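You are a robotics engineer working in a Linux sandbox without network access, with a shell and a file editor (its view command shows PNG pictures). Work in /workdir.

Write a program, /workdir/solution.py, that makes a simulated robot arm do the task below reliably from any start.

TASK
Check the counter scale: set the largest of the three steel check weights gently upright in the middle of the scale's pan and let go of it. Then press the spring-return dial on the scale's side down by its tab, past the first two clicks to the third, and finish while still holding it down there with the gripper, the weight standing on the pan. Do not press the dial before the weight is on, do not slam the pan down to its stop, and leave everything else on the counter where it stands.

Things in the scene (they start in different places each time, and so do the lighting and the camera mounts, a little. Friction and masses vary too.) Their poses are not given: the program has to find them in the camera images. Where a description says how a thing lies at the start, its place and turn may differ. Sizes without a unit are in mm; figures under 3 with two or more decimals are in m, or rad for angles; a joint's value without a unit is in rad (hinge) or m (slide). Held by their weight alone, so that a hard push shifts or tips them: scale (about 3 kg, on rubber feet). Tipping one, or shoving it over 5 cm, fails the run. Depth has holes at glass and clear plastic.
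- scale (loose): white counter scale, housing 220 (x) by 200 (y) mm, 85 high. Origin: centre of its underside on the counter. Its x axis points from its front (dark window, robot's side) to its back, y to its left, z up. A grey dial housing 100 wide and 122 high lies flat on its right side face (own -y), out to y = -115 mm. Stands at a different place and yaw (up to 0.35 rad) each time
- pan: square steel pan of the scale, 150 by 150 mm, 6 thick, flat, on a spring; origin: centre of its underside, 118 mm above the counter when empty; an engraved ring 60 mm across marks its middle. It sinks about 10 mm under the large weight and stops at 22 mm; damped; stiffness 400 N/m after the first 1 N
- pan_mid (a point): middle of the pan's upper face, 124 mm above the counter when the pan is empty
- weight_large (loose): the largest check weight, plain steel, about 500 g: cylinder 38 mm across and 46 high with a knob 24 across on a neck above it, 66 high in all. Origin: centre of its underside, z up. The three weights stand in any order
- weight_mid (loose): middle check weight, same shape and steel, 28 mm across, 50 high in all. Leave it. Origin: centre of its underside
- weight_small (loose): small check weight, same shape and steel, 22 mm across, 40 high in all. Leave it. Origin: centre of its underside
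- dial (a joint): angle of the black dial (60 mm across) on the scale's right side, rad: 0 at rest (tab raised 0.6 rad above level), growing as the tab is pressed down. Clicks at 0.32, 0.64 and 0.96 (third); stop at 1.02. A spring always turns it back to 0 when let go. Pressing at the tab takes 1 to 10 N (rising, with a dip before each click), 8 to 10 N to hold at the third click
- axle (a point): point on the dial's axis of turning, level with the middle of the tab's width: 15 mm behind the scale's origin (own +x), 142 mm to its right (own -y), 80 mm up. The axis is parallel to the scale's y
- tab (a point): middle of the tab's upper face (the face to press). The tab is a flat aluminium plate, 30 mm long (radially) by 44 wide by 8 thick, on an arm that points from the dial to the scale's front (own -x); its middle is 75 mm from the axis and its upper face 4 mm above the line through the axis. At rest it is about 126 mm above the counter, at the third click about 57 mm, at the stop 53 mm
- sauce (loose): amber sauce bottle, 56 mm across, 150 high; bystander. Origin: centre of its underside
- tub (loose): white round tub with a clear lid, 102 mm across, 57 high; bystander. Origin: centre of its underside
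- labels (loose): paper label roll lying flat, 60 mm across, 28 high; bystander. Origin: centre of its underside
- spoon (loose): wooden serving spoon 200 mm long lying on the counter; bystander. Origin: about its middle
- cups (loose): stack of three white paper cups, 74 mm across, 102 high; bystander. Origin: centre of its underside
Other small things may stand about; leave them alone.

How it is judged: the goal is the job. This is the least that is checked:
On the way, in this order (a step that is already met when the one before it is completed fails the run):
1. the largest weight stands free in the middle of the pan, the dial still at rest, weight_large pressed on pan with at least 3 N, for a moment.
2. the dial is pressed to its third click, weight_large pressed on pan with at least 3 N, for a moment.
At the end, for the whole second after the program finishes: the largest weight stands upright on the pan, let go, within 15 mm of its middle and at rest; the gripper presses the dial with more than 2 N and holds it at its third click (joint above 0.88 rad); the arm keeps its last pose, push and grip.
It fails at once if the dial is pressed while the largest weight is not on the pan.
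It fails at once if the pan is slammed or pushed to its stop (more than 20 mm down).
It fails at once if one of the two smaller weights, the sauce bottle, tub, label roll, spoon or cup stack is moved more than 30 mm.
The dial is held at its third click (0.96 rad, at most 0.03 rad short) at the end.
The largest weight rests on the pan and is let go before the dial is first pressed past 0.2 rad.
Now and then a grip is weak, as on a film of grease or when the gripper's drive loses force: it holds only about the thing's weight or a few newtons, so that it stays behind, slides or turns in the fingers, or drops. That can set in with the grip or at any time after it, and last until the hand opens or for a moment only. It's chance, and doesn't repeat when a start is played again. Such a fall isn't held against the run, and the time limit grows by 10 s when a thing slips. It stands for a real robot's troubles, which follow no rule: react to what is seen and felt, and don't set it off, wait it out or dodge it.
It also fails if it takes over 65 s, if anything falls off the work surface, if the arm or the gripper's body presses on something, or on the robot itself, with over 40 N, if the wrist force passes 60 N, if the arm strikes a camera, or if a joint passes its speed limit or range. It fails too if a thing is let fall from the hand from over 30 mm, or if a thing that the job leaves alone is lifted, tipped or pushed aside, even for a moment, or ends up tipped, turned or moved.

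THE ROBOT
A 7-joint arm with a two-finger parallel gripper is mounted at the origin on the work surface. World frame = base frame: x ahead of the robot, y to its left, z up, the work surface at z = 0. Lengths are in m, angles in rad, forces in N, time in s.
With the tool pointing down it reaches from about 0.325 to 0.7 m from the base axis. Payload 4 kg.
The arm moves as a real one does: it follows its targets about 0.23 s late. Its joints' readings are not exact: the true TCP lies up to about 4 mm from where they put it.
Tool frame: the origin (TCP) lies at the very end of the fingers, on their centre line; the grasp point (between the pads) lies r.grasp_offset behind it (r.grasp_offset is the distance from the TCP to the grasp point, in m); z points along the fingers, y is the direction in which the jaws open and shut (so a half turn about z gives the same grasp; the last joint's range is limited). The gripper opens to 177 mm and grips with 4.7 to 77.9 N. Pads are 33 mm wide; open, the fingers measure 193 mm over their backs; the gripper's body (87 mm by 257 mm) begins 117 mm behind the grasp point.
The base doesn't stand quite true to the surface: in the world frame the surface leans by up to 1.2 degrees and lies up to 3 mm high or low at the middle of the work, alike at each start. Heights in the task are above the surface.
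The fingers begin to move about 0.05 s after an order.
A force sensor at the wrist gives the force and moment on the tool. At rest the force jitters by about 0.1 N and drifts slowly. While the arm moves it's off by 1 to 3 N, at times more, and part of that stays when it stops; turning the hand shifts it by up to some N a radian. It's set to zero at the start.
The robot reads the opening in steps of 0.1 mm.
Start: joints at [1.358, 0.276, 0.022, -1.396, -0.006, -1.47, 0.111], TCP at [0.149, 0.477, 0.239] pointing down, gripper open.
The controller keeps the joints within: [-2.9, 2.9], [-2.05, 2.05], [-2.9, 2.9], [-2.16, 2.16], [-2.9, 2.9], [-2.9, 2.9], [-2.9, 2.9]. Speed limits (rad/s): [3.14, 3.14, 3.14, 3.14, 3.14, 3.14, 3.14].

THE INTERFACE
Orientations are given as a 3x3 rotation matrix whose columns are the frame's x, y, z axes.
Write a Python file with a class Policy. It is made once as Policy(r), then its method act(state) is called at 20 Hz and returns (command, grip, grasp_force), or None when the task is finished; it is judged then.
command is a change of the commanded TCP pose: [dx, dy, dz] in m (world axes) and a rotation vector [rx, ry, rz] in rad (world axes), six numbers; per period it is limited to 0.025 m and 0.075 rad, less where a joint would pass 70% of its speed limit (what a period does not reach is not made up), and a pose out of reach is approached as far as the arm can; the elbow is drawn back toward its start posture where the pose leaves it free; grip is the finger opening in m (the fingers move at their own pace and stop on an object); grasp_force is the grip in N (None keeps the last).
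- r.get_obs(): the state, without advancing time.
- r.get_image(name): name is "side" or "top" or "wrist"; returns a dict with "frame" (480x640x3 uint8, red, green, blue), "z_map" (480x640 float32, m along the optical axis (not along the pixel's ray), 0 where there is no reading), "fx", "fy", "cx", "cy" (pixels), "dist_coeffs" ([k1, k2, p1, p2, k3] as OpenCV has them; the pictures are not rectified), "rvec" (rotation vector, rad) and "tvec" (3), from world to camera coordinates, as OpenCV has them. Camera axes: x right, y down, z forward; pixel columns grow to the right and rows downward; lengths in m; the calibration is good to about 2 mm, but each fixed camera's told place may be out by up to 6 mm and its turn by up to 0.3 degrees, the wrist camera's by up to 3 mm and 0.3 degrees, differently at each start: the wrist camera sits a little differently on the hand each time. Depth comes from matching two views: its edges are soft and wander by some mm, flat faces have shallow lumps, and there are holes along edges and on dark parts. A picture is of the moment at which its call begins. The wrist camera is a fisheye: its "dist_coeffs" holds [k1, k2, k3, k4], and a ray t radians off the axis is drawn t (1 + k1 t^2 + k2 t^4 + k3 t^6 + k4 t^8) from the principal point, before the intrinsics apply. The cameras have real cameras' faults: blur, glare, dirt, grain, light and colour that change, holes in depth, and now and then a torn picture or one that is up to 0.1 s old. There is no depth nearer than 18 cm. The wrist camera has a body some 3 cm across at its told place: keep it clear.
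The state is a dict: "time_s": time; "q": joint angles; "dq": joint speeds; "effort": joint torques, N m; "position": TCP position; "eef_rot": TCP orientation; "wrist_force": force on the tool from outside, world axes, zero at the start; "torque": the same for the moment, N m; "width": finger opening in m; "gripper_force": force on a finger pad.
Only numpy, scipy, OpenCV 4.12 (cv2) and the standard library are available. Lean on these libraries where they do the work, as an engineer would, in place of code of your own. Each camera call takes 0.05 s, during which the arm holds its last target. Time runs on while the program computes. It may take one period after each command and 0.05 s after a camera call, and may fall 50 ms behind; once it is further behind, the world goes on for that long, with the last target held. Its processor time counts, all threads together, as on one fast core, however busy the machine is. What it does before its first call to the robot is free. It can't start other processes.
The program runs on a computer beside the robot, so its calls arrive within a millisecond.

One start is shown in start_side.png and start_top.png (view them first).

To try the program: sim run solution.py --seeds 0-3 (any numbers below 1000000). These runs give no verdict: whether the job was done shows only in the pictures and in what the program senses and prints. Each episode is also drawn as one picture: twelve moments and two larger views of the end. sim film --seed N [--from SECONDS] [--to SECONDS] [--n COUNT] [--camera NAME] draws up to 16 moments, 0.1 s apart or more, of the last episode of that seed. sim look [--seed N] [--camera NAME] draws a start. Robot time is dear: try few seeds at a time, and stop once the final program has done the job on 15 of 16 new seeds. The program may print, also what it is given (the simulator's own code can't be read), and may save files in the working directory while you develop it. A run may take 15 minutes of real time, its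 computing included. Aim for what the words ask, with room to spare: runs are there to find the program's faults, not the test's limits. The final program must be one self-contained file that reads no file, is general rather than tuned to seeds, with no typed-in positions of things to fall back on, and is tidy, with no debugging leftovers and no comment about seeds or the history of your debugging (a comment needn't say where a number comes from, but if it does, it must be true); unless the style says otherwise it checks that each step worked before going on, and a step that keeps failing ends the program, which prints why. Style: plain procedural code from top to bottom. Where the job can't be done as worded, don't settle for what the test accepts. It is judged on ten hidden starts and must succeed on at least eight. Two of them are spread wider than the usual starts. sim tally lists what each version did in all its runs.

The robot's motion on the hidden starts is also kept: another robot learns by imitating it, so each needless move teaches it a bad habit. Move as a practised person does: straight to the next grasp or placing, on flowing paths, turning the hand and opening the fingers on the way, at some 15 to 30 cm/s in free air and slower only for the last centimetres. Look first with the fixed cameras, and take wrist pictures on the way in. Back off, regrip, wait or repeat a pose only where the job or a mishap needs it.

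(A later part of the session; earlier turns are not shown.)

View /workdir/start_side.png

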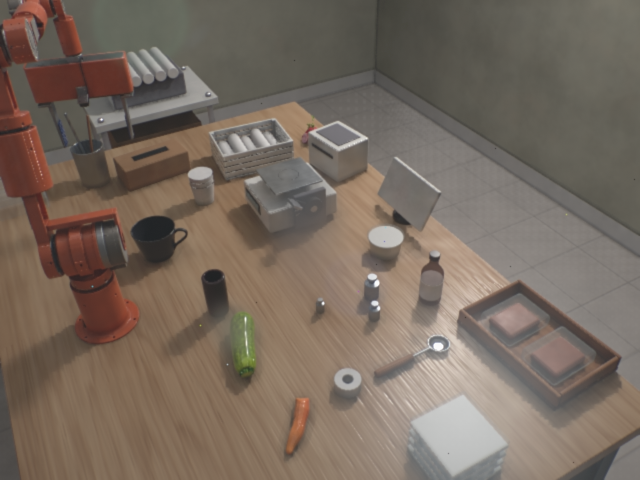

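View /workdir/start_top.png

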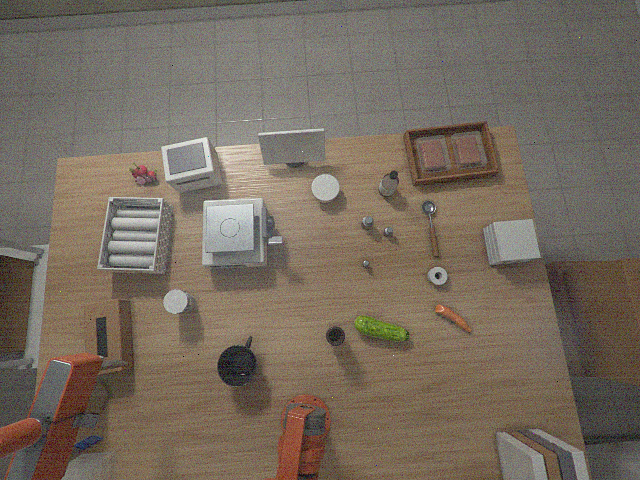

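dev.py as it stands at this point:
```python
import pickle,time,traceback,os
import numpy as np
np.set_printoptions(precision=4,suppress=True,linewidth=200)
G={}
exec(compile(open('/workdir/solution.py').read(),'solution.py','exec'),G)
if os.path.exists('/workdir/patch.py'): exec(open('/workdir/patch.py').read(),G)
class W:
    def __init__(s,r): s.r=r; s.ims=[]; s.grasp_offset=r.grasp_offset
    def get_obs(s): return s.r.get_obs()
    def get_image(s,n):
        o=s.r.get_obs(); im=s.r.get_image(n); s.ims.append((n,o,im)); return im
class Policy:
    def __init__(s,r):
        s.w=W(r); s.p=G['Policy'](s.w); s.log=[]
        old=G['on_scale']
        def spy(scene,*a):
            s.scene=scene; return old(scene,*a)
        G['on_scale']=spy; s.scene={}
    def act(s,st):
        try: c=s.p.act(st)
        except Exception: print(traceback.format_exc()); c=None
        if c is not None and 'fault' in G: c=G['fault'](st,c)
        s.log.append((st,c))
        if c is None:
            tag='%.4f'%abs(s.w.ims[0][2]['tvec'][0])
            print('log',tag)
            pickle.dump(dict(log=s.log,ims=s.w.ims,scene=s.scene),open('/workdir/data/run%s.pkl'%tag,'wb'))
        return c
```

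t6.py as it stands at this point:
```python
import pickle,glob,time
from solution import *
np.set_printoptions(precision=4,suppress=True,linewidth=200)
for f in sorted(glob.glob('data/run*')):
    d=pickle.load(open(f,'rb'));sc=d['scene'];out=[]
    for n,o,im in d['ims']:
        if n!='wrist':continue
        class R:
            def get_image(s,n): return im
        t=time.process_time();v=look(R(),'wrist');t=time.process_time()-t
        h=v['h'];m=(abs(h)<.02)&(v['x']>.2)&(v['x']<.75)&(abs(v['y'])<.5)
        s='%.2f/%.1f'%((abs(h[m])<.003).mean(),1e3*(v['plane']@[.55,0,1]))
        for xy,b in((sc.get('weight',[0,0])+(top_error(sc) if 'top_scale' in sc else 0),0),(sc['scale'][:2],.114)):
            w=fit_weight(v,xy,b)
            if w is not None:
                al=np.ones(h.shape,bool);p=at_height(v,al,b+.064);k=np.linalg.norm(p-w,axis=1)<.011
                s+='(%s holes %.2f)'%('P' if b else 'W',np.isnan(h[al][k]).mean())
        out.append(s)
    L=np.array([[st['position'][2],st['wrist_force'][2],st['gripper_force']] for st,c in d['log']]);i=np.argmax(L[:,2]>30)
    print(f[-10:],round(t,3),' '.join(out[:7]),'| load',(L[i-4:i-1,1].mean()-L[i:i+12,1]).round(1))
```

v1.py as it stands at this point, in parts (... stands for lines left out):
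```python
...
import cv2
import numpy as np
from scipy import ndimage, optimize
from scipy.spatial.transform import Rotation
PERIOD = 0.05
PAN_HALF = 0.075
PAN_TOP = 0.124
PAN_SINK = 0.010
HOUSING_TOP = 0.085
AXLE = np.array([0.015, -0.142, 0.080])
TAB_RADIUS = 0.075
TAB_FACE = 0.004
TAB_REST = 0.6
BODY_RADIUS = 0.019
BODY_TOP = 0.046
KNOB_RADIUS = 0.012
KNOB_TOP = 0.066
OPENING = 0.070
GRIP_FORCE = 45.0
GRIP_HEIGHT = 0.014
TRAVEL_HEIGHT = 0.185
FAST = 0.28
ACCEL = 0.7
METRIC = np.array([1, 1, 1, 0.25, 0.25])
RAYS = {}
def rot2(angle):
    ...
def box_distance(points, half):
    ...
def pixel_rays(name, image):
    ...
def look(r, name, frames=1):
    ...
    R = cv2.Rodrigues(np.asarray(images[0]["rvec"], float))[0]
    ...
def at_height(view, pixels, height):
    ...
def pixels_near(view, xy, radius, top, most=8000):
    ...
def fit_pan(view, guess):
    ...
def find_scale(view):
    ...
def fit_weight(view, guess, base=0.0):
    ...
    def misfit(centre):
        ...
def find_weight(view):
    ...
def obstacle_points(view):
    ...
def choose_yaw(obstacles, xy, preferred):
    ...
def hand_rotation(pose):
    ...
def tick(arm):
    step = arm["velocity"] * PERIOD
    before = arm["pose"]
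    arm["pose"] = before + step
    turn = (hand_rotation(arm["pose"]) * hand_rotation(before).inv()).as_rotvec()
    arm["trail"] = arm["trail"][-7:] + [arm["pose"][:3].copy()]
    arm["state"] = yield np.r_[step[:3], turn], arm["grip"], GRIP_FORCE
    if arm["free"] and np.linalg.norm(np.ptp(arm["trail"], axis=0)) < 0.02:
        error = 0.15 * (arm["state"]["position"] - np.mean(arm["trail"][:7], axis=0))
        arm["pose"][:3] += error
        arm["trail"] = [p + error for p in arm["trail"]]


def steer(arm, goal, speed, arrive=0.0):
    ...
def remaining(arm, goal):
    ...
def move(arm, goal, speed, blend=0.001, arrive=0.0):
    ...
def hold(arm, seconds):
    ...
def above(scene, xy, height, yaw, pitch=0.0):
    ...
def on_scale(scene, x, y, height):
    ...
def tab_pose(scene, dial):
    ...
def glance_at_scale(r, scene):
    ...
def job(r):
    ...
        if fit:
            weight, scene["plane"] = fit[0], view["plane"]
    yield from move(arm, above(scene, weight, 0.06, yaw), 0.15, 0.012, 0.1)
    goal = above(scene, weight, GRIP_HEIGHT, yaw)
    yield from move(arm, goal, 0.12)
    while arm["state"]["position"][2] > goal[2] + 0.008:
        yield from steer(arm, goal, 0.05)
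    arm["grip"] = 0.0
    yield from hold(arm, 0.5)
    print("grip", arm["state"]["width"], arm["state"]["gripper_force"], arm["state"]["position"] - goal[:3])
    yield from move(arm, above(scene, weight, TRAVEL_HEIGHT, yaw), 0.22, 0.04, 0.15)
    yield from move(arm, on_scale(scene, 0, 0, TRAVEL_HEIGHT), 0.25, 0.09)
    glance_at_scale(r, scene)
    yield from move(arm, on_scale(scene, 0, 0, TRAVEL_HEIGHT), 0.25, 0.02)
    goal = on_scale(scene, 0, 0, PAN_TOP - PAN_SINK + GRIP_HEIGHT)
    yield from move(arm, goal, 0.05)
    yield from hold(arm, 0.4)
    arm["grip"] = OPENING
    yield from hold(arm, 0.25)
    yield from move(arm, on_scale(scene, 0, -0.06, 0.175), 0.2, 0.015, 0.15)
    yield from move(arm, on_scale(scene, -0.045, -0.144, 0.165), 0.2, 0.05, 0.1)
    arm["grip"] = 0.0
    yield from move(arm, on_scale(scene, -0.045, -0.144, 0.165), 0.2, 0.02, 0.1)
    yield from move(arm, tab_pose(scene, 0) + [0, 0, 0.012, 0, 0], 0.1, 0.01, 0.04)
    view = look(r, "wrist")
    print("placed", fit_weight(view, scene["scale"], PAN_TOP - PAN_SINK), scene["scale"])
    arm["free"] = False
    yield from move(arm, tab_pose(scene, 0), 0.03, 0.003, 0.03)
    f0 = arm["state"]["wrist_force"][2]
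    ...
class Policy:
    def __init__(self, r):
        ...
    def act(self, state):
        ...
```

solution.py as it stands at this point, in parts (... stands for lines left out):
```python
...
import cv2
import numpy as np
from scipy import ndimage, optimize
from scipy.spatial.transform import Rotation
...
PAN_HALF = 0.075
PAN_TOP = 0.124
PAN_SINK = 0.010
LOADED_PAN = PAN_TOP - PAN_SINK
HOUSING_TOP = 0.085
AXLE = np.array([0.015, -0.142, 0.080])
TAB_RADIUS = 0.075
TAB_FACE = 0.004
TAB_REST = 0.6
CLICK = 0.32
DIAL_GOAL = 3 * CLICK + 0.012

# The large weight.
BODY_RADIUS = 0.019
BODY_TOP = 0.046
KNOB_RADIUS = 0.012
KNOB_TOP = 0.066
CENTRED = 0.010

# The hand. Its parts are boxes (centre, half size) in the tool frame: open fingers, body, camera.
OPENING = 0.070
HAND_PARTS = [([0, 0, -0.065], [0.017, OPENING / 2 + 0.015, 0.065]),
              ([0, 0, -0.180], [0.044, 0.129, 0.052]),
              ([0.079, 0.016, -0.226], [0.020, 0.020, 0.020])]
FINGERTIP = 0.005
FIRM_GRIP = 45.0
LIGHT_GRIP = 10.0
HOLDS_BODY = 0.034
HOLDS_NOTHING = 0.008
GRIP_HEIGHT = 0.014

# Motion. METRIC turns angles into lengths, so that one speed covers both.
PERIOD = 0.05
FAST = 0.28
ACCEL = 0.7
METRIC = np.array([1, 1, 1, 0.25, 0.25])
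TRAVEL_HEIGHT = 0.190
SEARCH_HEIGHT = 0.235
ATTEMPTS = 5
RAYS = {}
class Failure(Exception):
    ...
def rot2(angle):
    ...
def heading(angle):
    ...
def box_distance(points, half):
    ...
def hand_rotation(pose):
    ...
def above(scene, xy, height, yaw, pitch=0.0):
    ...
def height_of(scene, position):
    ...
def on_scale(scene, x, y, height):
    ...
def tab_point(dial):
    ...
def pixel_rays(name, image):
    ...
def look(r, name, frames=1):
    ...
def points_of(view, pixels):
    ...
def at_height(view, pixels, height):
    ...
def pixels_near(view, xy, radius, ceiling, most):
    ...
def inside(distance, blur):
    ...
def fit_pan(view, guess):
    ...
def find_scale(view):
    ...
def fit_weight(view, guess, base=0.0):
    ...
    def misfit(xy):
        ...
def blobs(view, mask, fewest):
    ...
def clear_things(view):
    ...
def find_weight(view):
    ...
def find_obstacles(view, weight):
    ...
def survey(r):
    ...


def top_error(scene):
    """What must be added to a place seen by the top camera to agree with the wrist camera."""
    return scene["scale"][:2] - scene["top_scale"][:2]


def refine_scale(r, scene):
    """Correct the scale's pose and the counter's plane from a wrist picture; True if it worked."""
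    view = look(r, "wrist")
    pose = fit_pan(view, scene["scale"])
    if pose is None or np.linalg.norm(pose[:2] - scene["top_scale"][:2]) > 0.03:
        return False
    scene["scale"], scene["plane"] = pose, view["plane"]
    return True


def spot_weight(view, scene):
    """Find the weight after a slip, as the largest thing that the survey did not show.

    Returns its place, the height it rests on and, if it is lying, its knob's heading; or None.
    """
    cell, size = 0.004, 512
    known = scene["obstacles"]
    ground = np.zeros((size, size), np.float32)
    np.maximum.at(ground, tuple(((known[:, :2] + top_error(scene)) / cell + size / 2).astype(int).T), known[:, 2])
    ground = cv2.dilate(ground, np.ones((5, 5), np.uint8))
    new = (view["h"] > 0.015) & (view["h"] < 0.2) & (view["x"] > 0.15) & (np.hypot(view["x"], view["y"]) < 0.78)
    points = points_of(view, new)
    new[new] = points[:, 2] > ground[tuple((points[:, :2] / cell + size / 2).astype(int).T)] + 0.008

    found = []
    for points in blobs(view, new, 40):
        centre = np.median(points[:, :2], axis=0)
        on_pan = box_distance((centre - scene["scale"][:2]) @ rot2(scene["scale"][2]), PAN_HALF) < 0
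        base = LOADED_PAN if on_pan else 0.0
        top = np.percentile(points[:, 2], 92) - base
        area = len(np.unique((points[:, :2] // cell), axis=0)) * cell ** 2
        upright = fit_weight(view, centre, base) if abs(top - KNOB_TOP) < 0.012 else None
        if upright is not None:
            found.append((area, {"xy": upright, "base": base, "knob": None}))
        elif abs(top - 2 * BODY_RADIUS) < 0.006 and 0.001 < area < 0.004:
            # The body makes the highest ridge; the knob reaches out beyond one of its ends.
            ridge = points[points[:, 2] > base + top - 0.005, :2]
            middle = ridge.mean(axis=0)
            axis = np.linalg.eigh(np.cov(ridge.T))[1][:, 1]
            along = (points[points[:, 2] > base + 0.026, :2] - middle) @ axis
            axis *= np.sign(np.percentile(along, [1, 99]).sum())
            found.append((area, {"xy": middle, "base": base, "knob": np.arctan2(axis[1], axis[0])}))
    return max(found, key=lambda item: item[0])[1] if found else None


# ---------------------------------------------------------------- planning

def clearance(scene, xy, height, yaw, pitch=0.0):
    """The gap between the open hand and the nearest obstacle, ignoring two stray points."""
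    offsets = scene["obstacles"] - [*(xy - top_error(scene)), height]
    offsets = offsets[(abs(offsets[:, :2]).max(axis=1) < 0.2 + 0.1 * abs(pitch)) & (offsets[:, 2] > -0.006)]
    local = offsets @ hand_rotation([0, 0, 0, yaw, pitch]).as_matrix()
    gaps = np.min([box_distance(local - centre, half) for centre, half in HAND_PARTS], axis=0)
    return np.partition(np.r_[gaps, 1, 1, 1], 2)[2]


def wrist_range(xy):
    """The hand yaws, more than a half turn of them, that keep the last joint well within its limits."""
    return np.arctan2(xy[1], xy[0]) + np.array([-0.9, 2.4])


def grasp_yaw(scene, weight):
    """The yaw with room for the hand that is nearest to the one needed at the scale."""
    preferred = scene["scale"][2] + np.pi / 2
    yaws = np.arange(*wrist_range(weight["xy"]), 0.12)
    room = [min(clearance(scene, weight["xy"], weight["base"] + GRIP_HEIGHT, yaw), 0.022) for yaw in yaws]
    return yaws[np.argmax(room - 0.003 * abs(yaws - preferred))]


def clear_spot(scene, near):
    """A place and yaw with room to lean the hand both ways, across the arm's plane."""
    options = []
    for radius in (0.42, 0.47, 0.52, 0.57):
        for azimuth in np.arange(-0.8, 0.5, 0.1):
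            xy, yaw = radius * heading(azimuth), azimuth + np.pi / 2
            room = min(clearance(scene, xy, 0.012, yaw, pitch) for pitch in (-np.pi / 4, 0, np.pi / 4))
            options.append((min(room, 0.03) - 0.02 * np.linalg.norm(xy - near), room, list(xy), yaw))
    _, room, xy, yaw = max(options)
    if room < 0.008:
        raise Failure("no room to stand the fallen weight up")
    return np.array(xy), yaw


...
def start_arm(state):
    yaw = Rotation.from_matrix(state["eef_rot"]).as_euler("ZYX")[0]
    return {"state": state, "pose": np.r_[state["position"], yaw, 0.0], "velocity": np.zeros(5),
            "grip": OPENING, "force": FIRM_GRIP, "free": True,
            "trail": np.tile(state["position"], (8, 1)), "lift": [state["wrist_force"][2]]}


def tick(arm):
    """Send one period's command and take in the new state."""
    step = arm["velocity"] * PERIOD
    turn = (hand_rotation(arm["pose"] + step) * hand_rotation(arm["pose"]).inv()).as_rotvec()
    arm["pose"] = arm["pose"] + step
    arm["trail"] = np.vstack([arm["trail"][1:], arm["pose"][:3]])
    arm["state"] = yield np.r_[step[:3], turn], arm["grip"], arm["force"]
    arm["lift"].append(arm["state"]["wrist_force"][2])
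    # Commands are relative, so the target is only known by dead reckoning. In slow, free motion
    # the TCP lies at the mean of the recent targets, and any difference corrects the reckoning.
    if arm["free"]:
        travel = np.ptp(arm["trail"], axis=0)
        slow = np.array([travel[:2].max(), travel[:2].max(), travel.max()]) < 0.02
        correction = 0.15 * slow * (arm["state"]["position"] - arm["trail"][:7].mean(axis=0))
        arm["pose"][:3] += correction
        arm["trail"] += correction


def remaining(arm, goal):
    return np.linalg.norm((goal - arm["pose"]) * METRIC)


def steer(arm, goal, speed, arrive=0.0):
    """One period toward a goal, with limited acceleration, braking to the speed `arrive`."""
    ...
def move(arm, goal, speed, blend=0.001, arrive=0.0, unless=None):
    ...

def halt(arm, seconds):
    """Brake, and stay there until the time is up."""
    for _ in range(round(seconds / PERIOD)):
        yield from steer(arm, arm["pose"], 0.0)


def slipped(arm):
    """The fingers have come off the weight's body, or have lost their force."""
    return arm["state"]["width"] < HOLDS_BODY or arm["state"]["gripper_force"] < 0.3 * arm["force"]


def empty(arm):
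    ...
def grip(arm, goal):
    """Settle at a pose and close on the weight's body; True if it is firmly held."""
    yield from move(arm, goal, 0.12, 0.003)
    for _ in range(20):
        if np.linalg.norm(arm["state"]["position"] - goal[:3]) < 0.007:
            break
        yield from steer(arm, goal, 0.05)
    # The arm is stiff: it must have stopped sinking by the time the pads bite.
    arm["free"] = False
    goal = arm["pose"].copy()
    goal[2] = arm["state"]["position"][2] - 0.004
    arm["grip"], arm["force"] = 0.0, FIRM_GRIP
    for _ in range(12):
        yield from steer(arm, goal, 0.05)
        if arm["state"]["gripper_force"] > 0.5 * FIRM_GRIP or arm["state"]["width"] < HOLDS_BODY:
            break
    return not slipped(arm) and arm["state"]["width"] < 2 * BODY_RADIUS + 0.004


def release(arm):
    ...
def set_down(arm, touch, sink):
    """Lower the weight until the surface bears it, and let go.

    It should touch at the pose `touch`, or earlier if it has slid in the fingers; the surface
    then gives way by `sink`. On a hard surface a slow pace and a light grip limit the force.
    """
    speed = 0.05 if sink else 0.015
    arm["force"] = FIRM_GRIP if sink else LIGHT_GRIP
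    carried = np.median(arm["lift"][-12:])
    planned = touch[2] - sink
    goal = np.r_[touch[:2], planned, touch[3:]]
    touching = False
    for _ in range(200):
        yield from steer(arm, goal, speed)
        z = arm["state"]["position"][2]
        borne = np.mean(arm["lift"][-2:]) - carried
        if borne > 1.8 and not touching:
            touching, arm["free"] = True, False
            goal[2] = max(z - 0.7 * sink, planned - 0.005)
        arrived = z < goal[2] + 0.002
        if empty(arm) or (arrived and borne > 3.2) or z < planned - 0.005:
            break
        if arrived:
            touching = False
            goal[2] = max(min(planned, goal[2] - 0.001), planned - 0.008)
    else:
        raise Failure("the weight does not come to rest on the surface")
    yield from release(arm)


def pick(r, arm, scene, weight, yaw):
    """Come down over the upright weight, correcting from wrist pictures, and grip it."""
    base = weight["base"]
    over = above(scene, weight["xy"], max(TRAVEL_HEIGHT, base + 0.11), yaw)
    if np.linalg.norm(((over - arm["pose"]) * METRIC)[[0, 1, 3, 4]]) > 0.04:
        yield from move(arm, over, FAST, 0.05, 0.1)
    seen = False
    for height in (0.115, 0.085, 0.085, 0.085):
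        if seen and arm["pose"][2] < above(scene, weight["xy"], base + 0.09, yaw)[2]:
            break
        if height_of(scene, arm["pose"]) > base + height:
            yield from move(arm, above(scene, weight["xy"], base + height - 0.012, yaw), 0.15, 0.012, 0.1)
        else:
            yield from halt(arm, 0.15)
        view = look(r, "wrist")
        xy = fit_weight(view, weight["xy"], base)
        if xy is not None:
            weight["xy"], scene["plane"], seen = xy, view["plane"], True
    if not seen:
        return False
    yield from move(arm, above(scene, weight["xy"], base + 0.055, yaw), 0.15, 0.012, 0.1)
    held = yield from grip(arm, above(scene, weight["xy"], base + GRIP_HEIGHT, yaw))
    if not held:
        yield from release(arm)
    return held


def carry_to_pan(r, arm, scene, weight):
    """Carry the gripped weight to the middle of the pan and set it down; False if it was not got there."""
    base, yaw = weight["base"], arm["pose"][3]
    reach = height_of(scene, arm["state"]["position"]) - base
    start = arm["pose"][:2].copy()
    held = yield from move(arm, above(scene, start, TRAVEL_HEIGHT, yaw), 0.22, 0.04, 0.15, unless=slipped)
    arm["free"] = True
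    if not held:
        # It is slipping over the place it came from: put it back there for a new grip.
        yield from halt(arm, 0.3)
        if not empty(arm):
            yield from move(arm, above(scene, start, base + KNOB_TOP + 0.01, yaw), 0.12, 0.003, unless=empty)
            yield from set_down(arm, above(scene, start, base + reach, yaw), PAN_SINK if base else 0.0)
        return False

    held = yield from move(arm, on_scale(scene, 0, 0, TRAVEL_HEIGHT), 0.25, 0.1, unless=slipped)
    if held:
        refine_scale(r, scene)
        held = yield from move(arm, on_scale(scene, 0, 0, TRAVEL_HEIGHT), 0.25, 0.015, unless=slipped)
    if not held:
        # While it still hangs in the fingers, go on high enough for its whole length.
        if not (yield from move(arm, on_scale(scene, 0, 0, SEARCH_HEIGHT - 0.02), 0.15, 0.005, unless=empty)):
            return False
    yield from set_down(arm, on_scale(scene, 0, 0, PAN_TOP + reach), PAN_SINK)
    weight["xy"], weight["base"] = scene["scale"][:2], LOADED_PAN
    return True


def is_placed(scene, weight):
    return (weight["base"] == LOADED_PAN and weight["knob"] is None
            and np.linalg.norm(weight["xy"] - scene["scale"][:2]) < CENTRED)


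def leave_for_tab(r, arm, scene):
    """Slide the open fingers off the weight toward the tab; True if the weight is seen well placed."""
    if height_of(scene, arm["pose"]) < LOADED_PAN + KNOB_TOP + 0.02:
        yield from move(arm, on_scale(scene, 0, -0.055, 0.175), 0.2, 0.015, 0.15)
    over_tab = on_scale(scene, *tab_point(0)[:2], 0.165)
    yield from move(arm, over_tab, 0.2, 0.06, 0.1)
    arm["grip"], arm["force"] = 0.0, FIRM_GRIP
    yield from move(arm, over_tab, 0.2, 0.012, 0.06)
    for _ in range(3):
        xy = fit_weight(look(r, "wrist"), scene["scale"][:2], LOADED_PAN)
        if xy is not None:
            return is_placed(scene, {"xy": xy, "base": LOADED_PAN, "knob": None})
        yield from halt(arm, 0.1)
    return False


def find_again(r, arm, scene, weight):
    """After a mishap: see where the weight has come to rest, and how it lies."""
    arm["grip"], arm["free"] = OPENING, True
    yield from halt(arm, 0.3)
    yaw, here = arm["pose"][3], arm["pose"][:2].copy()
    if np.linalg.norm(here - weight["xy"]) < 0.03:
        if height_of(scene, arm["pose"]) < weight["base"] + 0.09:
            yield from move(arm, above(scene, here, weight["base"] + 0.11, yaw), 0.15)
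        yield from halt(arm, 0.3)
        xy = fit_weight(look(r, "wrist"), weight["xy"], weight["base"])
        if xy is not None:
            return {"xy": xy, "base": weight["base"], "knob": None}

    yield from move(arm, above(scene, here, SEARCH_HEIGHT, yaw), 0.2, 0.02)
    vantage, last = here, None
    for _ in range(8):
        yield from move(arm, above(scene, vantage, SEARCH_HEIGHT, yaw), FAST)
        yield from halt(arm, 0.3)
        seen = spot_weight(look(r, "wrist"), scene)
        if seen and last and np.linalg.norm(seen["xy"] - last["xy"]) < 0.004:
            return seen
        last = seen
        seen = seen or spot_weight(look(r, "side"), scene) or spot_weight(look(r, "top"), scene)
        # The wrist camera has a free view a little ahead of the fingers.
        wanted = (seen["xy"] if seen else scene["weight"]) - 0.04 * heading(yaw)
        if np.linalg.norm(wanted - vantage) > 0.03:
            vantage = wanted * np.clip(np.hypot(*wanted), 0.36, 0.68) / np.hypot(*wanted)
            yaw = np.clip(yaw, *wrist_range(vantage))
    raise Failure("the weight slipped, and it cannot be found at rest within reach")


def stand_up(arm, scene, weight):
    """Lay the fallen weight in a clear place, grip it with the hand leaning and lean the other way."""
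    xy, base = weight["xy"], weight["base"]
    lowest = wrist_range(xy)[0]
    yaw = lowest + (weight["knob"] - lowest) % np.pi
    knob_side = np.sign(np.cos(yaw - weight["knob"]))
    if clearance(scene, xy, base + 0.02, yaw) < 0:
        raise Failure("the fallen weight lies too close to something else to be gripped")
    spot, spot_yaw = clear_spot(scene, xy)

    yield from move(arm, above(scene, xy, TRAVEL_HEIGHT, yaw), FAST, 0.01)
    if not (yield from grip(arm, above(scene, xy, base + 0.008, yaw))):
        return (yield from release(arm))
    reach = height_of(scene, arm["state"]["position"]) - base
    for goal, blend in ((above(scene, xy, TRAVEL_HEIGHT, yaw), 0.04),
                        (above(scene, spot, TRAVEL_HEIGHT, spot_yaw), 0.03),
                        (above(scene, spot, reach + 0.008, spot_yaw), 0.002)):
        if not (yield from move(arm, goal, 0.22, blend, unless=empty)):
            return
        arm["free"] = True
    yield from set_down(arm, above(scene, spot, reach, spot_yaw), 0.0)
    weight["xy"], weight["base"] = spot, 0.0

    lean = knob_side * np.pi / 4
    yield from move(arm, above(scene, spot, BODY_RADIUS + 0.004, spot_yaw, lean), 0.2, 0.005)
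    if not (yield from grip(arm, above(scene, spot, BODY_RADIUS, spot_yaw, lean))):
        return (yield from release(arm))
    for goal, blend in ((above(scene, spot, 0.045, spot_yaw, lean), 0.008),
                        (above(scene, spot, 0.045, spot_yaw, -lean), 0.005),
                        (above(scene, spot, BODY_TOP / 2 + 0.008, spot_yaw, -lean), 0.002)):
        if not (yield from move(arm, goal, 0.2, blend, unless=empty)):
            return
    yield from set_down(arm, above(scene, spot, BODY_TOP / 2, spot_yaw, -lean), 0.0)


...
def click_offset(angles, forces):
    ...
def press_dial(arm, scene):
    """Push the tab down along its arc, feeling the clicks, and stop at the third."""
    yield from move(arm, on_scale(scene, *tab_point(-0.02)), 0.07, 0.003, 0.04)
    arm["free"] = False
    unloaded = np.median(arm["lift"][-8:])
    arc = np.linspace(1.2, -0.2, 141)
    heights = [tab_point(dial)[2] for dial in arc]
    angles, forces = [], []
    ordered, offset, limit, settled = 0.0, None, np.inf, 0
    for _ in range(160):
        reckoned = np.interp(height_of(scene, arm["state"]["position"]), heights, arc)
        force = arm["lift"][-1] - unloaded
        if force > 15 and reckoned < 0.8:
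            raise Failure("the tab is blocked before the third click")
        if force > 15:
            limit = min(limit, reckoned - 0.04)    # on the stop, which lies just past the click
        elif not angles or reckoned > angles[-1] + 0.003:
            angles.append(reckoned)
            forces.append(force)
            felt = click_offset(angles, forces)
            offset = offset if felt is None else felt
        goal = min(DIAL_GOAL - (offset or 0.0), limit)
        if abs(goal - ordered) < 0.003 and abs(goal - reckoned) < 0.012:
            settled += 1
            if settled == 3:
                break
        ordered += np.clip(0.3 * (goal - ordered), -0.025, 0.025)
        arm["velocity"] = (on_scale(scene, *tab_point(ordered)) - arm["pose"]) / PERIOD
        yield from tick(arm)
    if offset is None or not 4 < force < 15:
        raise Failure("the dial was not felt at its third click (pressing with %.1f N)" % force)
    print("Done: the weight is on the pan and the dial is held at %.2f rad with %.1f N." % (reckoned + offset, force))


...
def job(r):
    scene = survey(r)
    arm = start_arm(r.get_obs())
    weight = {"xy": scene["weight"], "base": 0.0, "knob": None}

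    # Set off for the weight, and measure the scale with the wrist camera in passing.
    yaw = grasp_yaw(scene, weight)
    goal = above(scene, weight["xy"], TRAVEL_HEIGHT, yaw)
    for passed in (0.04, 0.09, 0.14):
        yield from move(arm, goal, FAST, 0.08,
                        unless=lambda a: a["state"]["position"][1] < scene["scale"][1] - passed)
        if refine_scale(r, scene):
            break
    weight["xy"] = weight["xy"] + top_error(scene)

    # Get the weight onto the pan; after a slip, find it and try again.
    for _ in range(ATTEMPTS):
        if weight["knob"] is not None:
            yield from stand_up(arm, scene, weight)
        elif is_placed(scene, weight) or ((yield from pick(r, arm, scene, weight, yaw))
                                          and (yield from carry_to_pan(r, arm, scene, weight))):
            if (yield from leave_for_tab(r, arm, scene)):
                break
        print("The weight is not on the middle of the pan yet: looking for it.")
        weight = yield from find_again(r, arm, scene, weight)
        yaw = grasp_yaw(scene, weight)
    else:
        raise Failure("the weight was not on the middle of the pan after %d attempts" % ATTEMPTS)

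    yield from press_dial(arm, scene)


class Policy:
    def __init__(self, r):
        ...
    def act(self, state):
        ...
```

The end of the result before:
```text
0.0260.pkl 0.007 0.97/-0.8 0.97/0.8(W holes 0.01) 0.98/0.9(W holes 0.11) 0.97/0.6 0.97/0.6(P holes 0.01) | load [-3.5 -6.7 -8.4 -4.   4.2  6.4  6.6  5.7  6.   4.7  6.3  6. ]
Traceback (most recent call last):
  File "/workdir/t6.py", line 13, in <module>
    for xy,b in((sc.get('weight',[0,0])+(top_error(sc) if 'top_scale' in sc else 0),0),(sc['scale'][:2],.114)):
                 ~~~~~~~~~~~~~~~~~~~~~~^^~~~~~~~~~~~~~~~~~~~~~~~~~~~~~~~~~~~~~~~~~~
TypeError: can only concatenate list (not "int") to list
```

```bash
cd /workdir; sed -i "s/sc.get('weight',\[0,0\])/sc.get('weight',np.zeros(2))/" t6.py; OMP_NUM_THREADS=1 python3 t6.py
```

```text
0.0260.pkl 0.005 0.97/-0.8 0.97/0.8(W holes 0.01) 0.98/0.9(W holes 0.11) 0.97/0.6 0.97/0.6(P holes 0.01) | load [-3.5 -6.7 -8.4 -4.   4.2  6.4  6.6  5.7  6.   4.7  6.3  6. ]
0.0288.pkl 0.005 0.96/1.2 0.94/2.9 0.95/2.7 0.97/1.8 0.97/1.4(P holes 0.01) | load [ -7.6 -11.9 -12.5 -12.9  -9.2  -9.1  -8.8  -6.    0.1   6.7   6.6   6.3]
0.0384.pkl 0.005 0.97/0.8 0.98/2.9(W holes 0.01) 0.98/3.0(W holes 0.00) 0.96/2.0 0.97/1.9(P holes 0.01) | load [-5.3 -8.  -9.1 -5.2  2.2  6.8  7.3  7.4  6.8  6.4  6.5  5.8]
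0.0501.pkl 0.005 0.97/0.7 0.98/2.9 0.98/3.0 0.97/2.9 0.97/3.3(P holes 0.02) | load [ -7.7 -12.3 -16.1 -16.8 -17.4 -17.9 -16.9 -13.4  -6.2   5.4   6.7   7.8]
0.0543.pkl 0.004 0.97/3.0 0.97/5.3(W holes 0.00) 0.97/5.2(W holes 0.00) 0.96/4.6 0.97/4.2(P holes 0.01) | load [-3.7 -5.9 -7.8 -7.4 -0.6  5.7  7.6  8.4  7.5  5.3  6.8  5.3]
0.0740.pkl 0.005 0.96/1.7 0.97/4.2 0.98/4.2 0.96/3.9 0.96/3.1(P holes 0.02) | load [ -8.8 -14.  -18.2 -19.3 -20.1 -20.6 -19.5 -14.9  -7.1   3.9   6.8   8.2]
0.0741.pkl 0.004 0.97/-0.3 0.97/3.2(W holes 0.00) 0.97/3.3(W holes 0.01) 0.96/2.3 0.96/3.0 0.96/3.0 | load [-7.  -9.2 -7.9 -4.1  3.6  6.1  5.9  6.5  6.8  5.3  5.5  5.3]
0.1042.pkl 0.005 0.97/2.2 0.98/4.4(W holes 0.00) 0.98/4.5(W holes 0.01) 0.98/4.4(W holes 0.00) 0.98/4.4(W holes 0.01) 0.98/4.4(W holes 0.01) 0.98/4.3(W holes 0.00) | load [-4.2 -7.3 -8.5 -4.6  3.6  6.4  7.1  7.5  2.4 -0.2  0.1 -1.1]
0.1172.pkl 0.006 0.97/-2.7 0.97/0.4(W holes 0.01) 0.98/0.6(W holes 0.01) 0.97/0.2 0.96/-0.5 0.96/-0.6 0.98/-1.3 | load [-5.6 -4.9 -1.2  3.2  6.8  5.8  7.4  6.8  6.7  5.5  5.5  4.2]
0.1232.pkl 0.005 0.96/1.0 0.96/3.4(W holes 0.01) 0.96/3.4(W holes 0.00) 0.97/3.1(W holes 0.00) 0.96/3.1(W holes 0.00) 0.97/3.0(W holes 0.00) 0.97/2.3 | load [-2.7 -1.   1.3  5.8  6.6  6.   7.2  3.1  2.2  1.9 -0.   0.1]
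```

```bash
cd /workdir; python3 - <<'E'
s=open('solution.py').read()
def rep(a,b):
    global s
    assert s.count(a)==1,a
    s=s.replace(a,b)
def between(a,b,new):
    global s
    i=s.index(a);j=s.index(b,i);s=s[:i]+new+s[j:]
rep("3 * CLICK + 0.012","3 * CLICK + 0.015")
between("# The hand. Its","HOLDS_BODY",'''# The hand.
OPENING = 0.070
NARROW_OPENING = 0.054
FINGERTIP = 0.005
GRIP_FORCE = 45.0
''')
between("def refine_scale","def spot_weight",'''def refine_scale(r, scene):
    """Correct the scale's pose and the counter's plane from a wrist picture.

    Returns how far that moved the scale (infinite if the pan was not made out).
    """
    view = look(r, "wrist")
    pose = fit_pan(view, scene["scale"])
    if pose is None or np.linalg.norm(pose[:2] - scene["top_scale"][:2]) > 0.03:
        return np.inf
    change = np.linalg.norm(pose[:2] - scene["scale"][:2])
    scene["scale"], scene["plane"] = pose, view["plane"]
    return change


''')
between("def clearance","def wrist_range",'''def clearance(scene, xy, height, yaw, pitch=0.0, opening=OPENING):
    """The gap between the open hand and the nearest obstacle, ignoring two stray points."""
    boxes = [([0, 0, -0.065], [0.017, opening / 2 + 0.013, 0.065]),    # fingers: centre, half size
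             ([0, 0, -0.180], [0.044, 0.129, 0.052]),                  # body
             ([0.079, 0.016, -0.226], [0.020, 0.020, 0.020])]          # camera
    offsets = scene["obstacles"] - [*(xy - top_error(scene)), height]
    offsets = offsets[(abs(offsets[:, :2]).max(axis=1) < 0.2 + 0.1 * abs(pitch)) & (offsets[:, 2] > -0.006)]
    local = offsets @ hand_rotation([0, 0, 0, yaw, pitch]).as_matrix()
    gaps = np.min([box_distance(local - centre, half) for centre, half in boxes], axis=0)
    return np.partition(np.r_[gaps, 1, 1, 1], 2)[2]


''')
rep('''def clear_spot(''','''def top_of_climb(scene, start, end):
    """The pose on the straight way from start to end by which the hand must be at travel height."""
    tall = scene["obstacles"][scene["obstacles"][:, 2] > 0.062, :2] + top_error(scene) - start[:2]
    way = end[:2] - start[:2]
    length = max(np.linalg.norm(way), 1e-6)
    along, across = (tall @ rot2(np.arctan2(way[1], way[0]))).T
    first = np.min(along[(abs(across) < 0.065) & (along > -0.03)], initial=length)
    pose = start + (end - start) * max(first - 0.08, 0) / length
    return above(scene, pose[:2], TRAVEL_HEIGHT, pose[3])


def clear_spot(''')
rep('''"grip": OPENING, "force": FIRM_GRIP, "free": True,''','''"grip": OPENING, "free": True,''')
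rep('arm["grip"], arm["force"]\n','arm["grip"], GRIP_FORCE\n')
s=s.replace('arm["grip"], arm["force"] = 0.0, FIRM_GRIP','arm["grip"] = 0.0').replace('"lift"','"fz"')
rep('''def remaining(''','''def pending(arm):
    """The part of the commanded motion that the lagging arm has yet to make."""
    return arm["pose"][:3] - arm["trail"][:7].mean(axis=0)


def remaining(''')
between("def slipped","def empty",'''def off_body(arm):
    return arm["state"]["width"] < HOLDS_BODY


def weak(arm):
    return off_body(arm) or arm["state"]["gripper_force"] < 0.7 * GRIP_FORCE


''')
rep('[2] - 0.004\n','[2] - 0.003\n')
rep('''> 0.5 * FIRM_GRIP or arm["state"]["width"] < HOLDS_BODY:''','''> 0.9 * GRIP_FORCE or off_body(arm):''')
rep('''    return not slipped(arm) and arm["state"]["width"] < 2 * BODY_RADIUS + 0.004
''','''    held = not weak(arm) and arm["state"]["width"] < 2 * BODY_RADIUS + 0.004
    if not held:
        yield from release(arm)
    return held
''')
rep('''    """Settle at a pose and close on the weight's body; True if it is firmly held."""''','''    """Settle at a pose and close on the weight's body; True if it is firmly held, else open again."""''')
rep('''    arm["grip"] = 0.0
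    for _ in range(12):''','''    arm["grip"] = 0.0
    arm["unloaded"] = np.median(arm["fz"][-4:])
    for _ in range(12):''')
rep("On a hard surface a slow pace and a light grip limit the force.","On a hard surface a slow pace limits the force.")
rep('''    arm["force"] = FIRM_GRIP if sink else LIGHT_GRIP
''','')
between("    seen = False\n","def is_placed",'''    for height in (0.103, 0.073):
        yield from move(arm, above(scene, weight["xy"], base + height, yaw), 0.15, 0.012, 0.1)
        view = look(r, "wrist")
        xy = fit_weight(view, weight["xy"], base)
        if xy is not None:
            weight["xy"], scene["plane"] = xy, view["plane"]
    yield from move(arm, above(scene, weight["xy"], base + 0.055, yaw), 0.15, 0.012, 0.1)
    return (yield from grip(arm, above(scene, weight["xy"], base + GRIP_HEIGHT, yaw)))


def lift(arm, scene, base):
    """Raise the gripped weight clear of its neighbours; if it slips, leave it where it was (False)."""
    gripped = np.r_[arm["state"]["position"], arm["pose"][3:]]
    sink = PAN_SINK if base else 0.0
    since = len(arm["fz"])

    def taken_up():
        return arm["unloaded"] - min(arm["fz"][since - 1:]) > 4.1

    def slipping(arm):
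        return weak(arm) or (arm["state"]["position"][2] > gripped[2] + 0.008 + 2 * sink and not taken_up())

    goal = above(scene, gripped[:2], base + 0.105, gripped[3])
    if (yield from move(arm, goal, 0.22, 0.025, 0.2, unless=slipping)):
        arm["free"] = True
        return True
    if taken_up() or arm["state"]["position"][2] > gripped[2] + 0.025:
        yield from halt(arm, 0.3)
        lowest_safe = above(scene, gripped[:2], base + KNOB_TOP + 0.005, gripped[3])
        if arm["pose"][2] > lowest_safe[2]:
            yield from move(arm, lowest_safe, 0.12, 0.003, unless=empty)
        yield from set_down(arm, gripped + [0, 0, sink, 0, 0], sink)
    else:
        yield from release(arm)
    return False


def carry_to_pan(r, arm, scene, weight):
    """Carry the gripped weight to the middle of the pan and set it down; False if it slipped away."""
    reach = height_of(scene, arm["state"]["position"]) - weight["base"]
    if not (yield from lift(arm, scene, weight["base"])):
        return False
    corner = top_of_climb(scene, arm["pose"], on_scale(scene, 0, 0, TRAVEL_HEIGHT))
    yield from move(arm, corner, 0.25, 0.025, 0.2, unless=off_body)
    for distance in (0.11, 0.08, 0.05):
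        held = yield from move(arm, on_scale(scene, 0, 0, TRAVEL_HEIGHT), 0.25, distance, unless=off_body)
        if not held or refine_scale(r, scene) < 0.004:
            break
    yield from move(arm, on_scale(scene, 0, 0, TRAVEL_HEIGHT - 0.005), 0.25, 0.015, unless=off_body)
    if off_body(arm):
        # If it still hangs in the fingers by its knob, go on high enough for its whole length.
        high = PAN_TOP + KNOB_TOP + 0.025
        yield from move(arm, above(scene, arm["pose"][:2], high, arm["pose"][3]), 0.15, 0.015, unless=empty)
        yield from move(arm, on_scale(scene, 0, 0, high), 0.15, 0.005, unless=empty)
    if empty(arm):
        return False
    yield from set_down(arm, on_scale(scene, 0, 0, PAN_TOP + reach), PAN_SINK)
    weight["xy"], weight["base"] = scene["scale"][:2], LOADED_PAN
    return True


''')
rep('''    yield from halt(arm, 0.3)
    yaw, here''','''    yield from halt(arm, 0.2)
    yaw, here''')
rep('''        if height_of(scene, arm["pose"]) < weight["base"] + 0.09:
            yield from move(arm, above(scene, here, weight["base"] + 0.11, yaw), 0.15)
''','''        if height_of(scene, arm["pose"]) < weight["base"] + 0.11:
            yield from move(arm, above(scene, here, weight["base"] + 0.11, yaw), 0.2, 0.005)
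''')
between('''    if clearance(scene, xy, base + 0.02, yaw) < 0:''','''    for goal, blend in ((above(scene, spot, 0.045''','''    shifts = np.arange(-0.020, 0.021, 0.004)
    room = np.array([clearance(scene, xy + shift * heading(yaw), base + 0.012, yaw, opening=NARROW_OPENING)
                     for shift in shifts])
    if room.max() < -0.004:
        raise Failure("the fallen weight lies too close to something else to be gripped")
    shift = shifts[np.argmax(np.minimum(room, 0.008) - 0.1 * abs(shifts))]
    spot, spot_yaw = clear_spot(scene, xy)
    take, put = xy + shift * heading(yaw), spot + shift * heading(spot_yaw)

    arm["grip"] = NARROW_OPENING
    yield from move(arm, above(scene, take, TRAVEL_HEIGHT, yaw), FAST, 0.01)
    if not (yield from grip(arm, above(scene, take, base + 0.008, yaw))):
        return
    reach = height_of(scene, arm["state"]["position"]) - base
    for goal, blend in ((above(scene, take, TRAVEL_HEIGHT, yaw), 0.04),
                        (above(scene, put, TRAVEL_HEIGHT, spot_yaw), 0.03),
                        (above(scene, put, reach + 0.008, spot_yaw), 0.002)):
        if not (yield from move(arm, goal, 0.22, blend, unless=empty)):
            return
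        arm["free"] = True
    yield from set_down(arm, above(scene, put, reach, spot_yaw), 0.0)
    weight["xy"], weight["base"] = spot, 0.0

    lean = knob_side * np.pi / 4
    yield from move(arm, above(scene, spot, BODY_RADIUS + 0.004, spot_yaw, lean), 0.2, 0.005)
    if not (yield from grip(arm, above(scene, spot, BODY_RADIUS, spot_yaw, lean))):
        return
''')
between('''    ordered, offset, limit, settled''','''    if offset is None or not''','''    ordered, offset, limit = 0.0, None, np.inf
    for _ in range(160):
        height = height_of(scene, arm["state"]["position"])
        reckoned, coming = np.interp([height, height + pending(arm)[2]], heights, arc)
        force = arm["fz"][-1] - unloaded
        if force > 15 and reckoned < 0.8:
            raise Failure("the tab is blocked before the third click")
        if force > 15:
            limit = min(limit, reckoned - 0.04)    # on the stop, which lies just past the click
        elif not angles or reckoned > angles[-1] + 0.003:
            angles.append(reckoned)
            forces.append(force)
            felt = click_offset(angles, forces)
            offset = offset if felt is None else felt
        goal = min(DIAL_GOAL - (offset or 0.0), limit)
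        if abs(goal - coming) < 0.006 and abs(goal - reckoned) < 0.008 and force < 15:
            break
        ordered += np.clip(0.25 * (goal - coming), -0.025, 0.025)
        arm["velocity"] = (on_scale(scene, *tab_point(ordered)) - arm["pose"]) / PERIOD
        yield from tick(arm)
    else:
        raise Failure("the dial does not settle at its third click")
''')
rep("not 4 < force < 15","force < 4")
rep("        if refine_scale(r, scene):\n","        if np.isfinite(refine_scale(r, scene)):\n")
rep('''(arm["state"]["position"] - arm["trail"][:7].mean(axis=0))''','''(arm["state"]["position"] + pending(arm) - arm["pose"][:3])''')
open('solution.py','w').write(s)
E
grep -n "FIRM\|LIGHT\|slipped(" solution.py
sed -i "s/'lift'/'fz'/g" patch_probe.py; cat patch0.py patch_probe.py > patch.py; sim run dev.py --seeds 10-15
```

```text
seed 10: ran (16.75 s)
  peaks (forces smoothed over 0.04 s; joint_speed as a share of its limit): {'wrist_N': 18.71, 'joint_speed': 0.25}
  printed:
    fit_pan [ 0.5989  0.1433 -0.2456]
    fit_weight [ 0.5878 -0.1973]
    grasp_yaw 1.2962329649813822
    fit_pan [ 0.5868  0.1448 -0.2399]
    fit_weight [ 0.5808 -0.1964]
    fit_weight [ 0.581  -0.1965]
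    fit_pan [ 0.5886  0.1443 -0.241 ]
    fit_weight [0.5854 0.1462]
    Done: the weight is on the pan and the dial is held at 0.97 rad with 6.6 N.
    offsets [-0.0078 -0.005  -0.0094 -0.0133 -0.0164 -0.0266 -0.0316 -0.0356 -0.0372 -0.0394] h 0.056142839587205805
    PROBE rest h 0.055452774441833226 f 7.265697569861607 stop after mm 4.290356851791737
    log 0.1057
seed 11: ran (18.15 s)
  peaks (forces smoothed over 0.04 s; joint_speed as a share of its limit): {'wrist_N': 21.66, 'joint_speed': 0.27}
  printed:
    fit_pan [ 0.481   0.2604 -0.344 ]
    fit_weight [ 0.5773 -0.3637]
    grasp_yaw 1.1777750860217968
    fit_pan [ 0.4814  0.2573 -0.3233]
    fit_weight [ 0.5813 -0.3606]
    fit_weight [ 0.5812 -0.3607]
    fit_pan [ 0.4832  0.2574 -0.328 ]
    fit_weight [0.4828 0.2587]
    Done: the weight is on the pan and the dial is held at 0.97 rad with 7.5 N.
    offsets [-0.0225 -0.0246 -0.0271 -0.0296 -0.0311 -0.0401 -0.0435 -0.0481 -0.0507 -0.0507] h 0.055362997164829994
    PROBE rest h 0.054460890496106244 f 8.686132029342385 stop after mm 3.182468943301167
    log 0.0986
seed 12: ran (16.4 s)
  peaks (forces smoothed over 0.04 s; joint_speed as a share of its limit): {'wrist_N': 19.06, 'joint_speed': 0.29}
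  printed:
    fit_pan [ 0.6038  0.2396 -0.2326]
    fit_weight [ 0.5318 -0.1065]
    grasp_yaw 1.662382172159942
    fit_pan [ 0.5944  0.2376 -0.2254]
    fit_weight [ 0.5273 -0.1077]
    fit_weight [ 0.5277 -0.1077]
    fit_pan [ 0.5959  0.2381 -0.2221]
    fit_weight [0.5942 0.2408]
    Done: the weight is on the pan and the dial is held at 0.97 rad with 6.5 N.
    offsets [-0.0314 -0.0376 -0.039  -0.042  -0.0456 -0.0515 -0.0557 -0.0578 -0.0596 -0.0596] h 0.05471086233302977
    PROBE rest h 0.05411067863598626 f 7.327237960379052 stop after mm 4.110386805910526
    log 0.0398
seed 13: ran (16.25 s)
  peaks (forces smoothed over 0.04 s; joint_speed as a share of its limit): {'wrist_N': 19.58, 'joint_speed': 0.28}
  printed:
    fit_pan [ 0.631   0.214  -0.1561]
    fit_weight [ 0.4853 -0.1218]
    grasp_yaw 1.373993608894402
    fit_pan [ 0.6221  0.2142 -0.1705]
    fit_weight [ 0.478  -0.1221]
    fit_weight [ 0.4781 -0.1224]
    fit_pan [ 0.624   0.2146 -0.1633]
    fit_weight [0.6242 0.2164]
    Done: the weight is on the pan and the dial is held at 0.97 rad with 6.9 N.
    offsets [-0.027  -0.0275 -0.0291 -0.0307 -0.0322 -0.0352 -0.0374 -0.0382 -0.0376] h 0.05617310389871141
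    PROBE rest h 0.055499261264828945 f 8.01178720356723 stop after mm 3.63067543897079
    log 0.0686
seed 14: ran (17.42 s, 0.07 s of it while the program computed)
  peaks (forces smoothed over 0.04 s; joint_speed as a share of its limit): {'wrist_N': 17.35, 'joint_speed': 0.3}
  printed:
    fit_pan [0.66   0.1792 0.2673]
    fit_weight [ 0.6369 -0.244 ]
    grasp_yaw 1.8541212418376138
    fit_pan [0.6555 0.1724 0.2551]
    fit_weight [ 0.6361 -0.2485]
    fit_weight [ 0.6362 -0.2487]
    fit_pan [0.6583 0.1721 0.2568]
    fit_weight [0.6573 0.1732]
    Done: the weight is on the pan and the dial is held at 0.97 rad with 6.4 N.
    offsets [-0.02   -0.0212 -0.0209 -0.0206 -0.0236 -0.0265 -0.0303 -0.032  -0.0341] h 0.05621711213620134
    PROBE rest h 0.05580324577101195 f 6.884991963044789 stop after mm 4.053074780339998
    log 0.0964
seed 15: ran (18.0 s)
  peaks (forces smoothed over 0.04 s; joint_speed as a share of its limit): {'wrist_N': 17.75, 'joint_speed': 0.23}
  printed:
    fit_pan [ 0.5365  0.1165 -0.3051]
    fit_weight [ 0.5607 -0.2938]
    grasp_yaw 0.057414274462067816
    fit_pan [ 0.529   0.1189 -0.3146]
    fit_weight [ 0.5586 -0.2893]
    fit_weight [ 0.5586 -0.289 ]
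    fit_pan [ 0.5297  0.1183 -0.3152]
    fit_weight [0.5268 0.1226]
    Done: the weight is on the pan and the dial is held at 0.97 rad with 5.2 N.
    offsets [-0.0463 -0.0503 -0.0507 -0.0448 -0.037  -0.0464 -0.0514 -0.0516 -0.053 ] h 0.05513559324943689
    PROBE rest h 0.054158927406405925 f 6.6673272538269766 stop after mm 5.560460343397349
    log 0.0826
seed 10 drawn, picture: /workdir/pics/film_30_10.png
seed 11 drawn, picture: /workdir/pics/film_30_11.png
seed 12 drawn, picture: /workdir/pics/film_30_12.png
seed 13 drawn, picture: /workdir/pics/film_30_13.png
seed 14 drawn, picture: /workdir/pics/film_30_14.png
seed 15 drawn, picture: /workdir/pics/film_30_15.png
6 run
```

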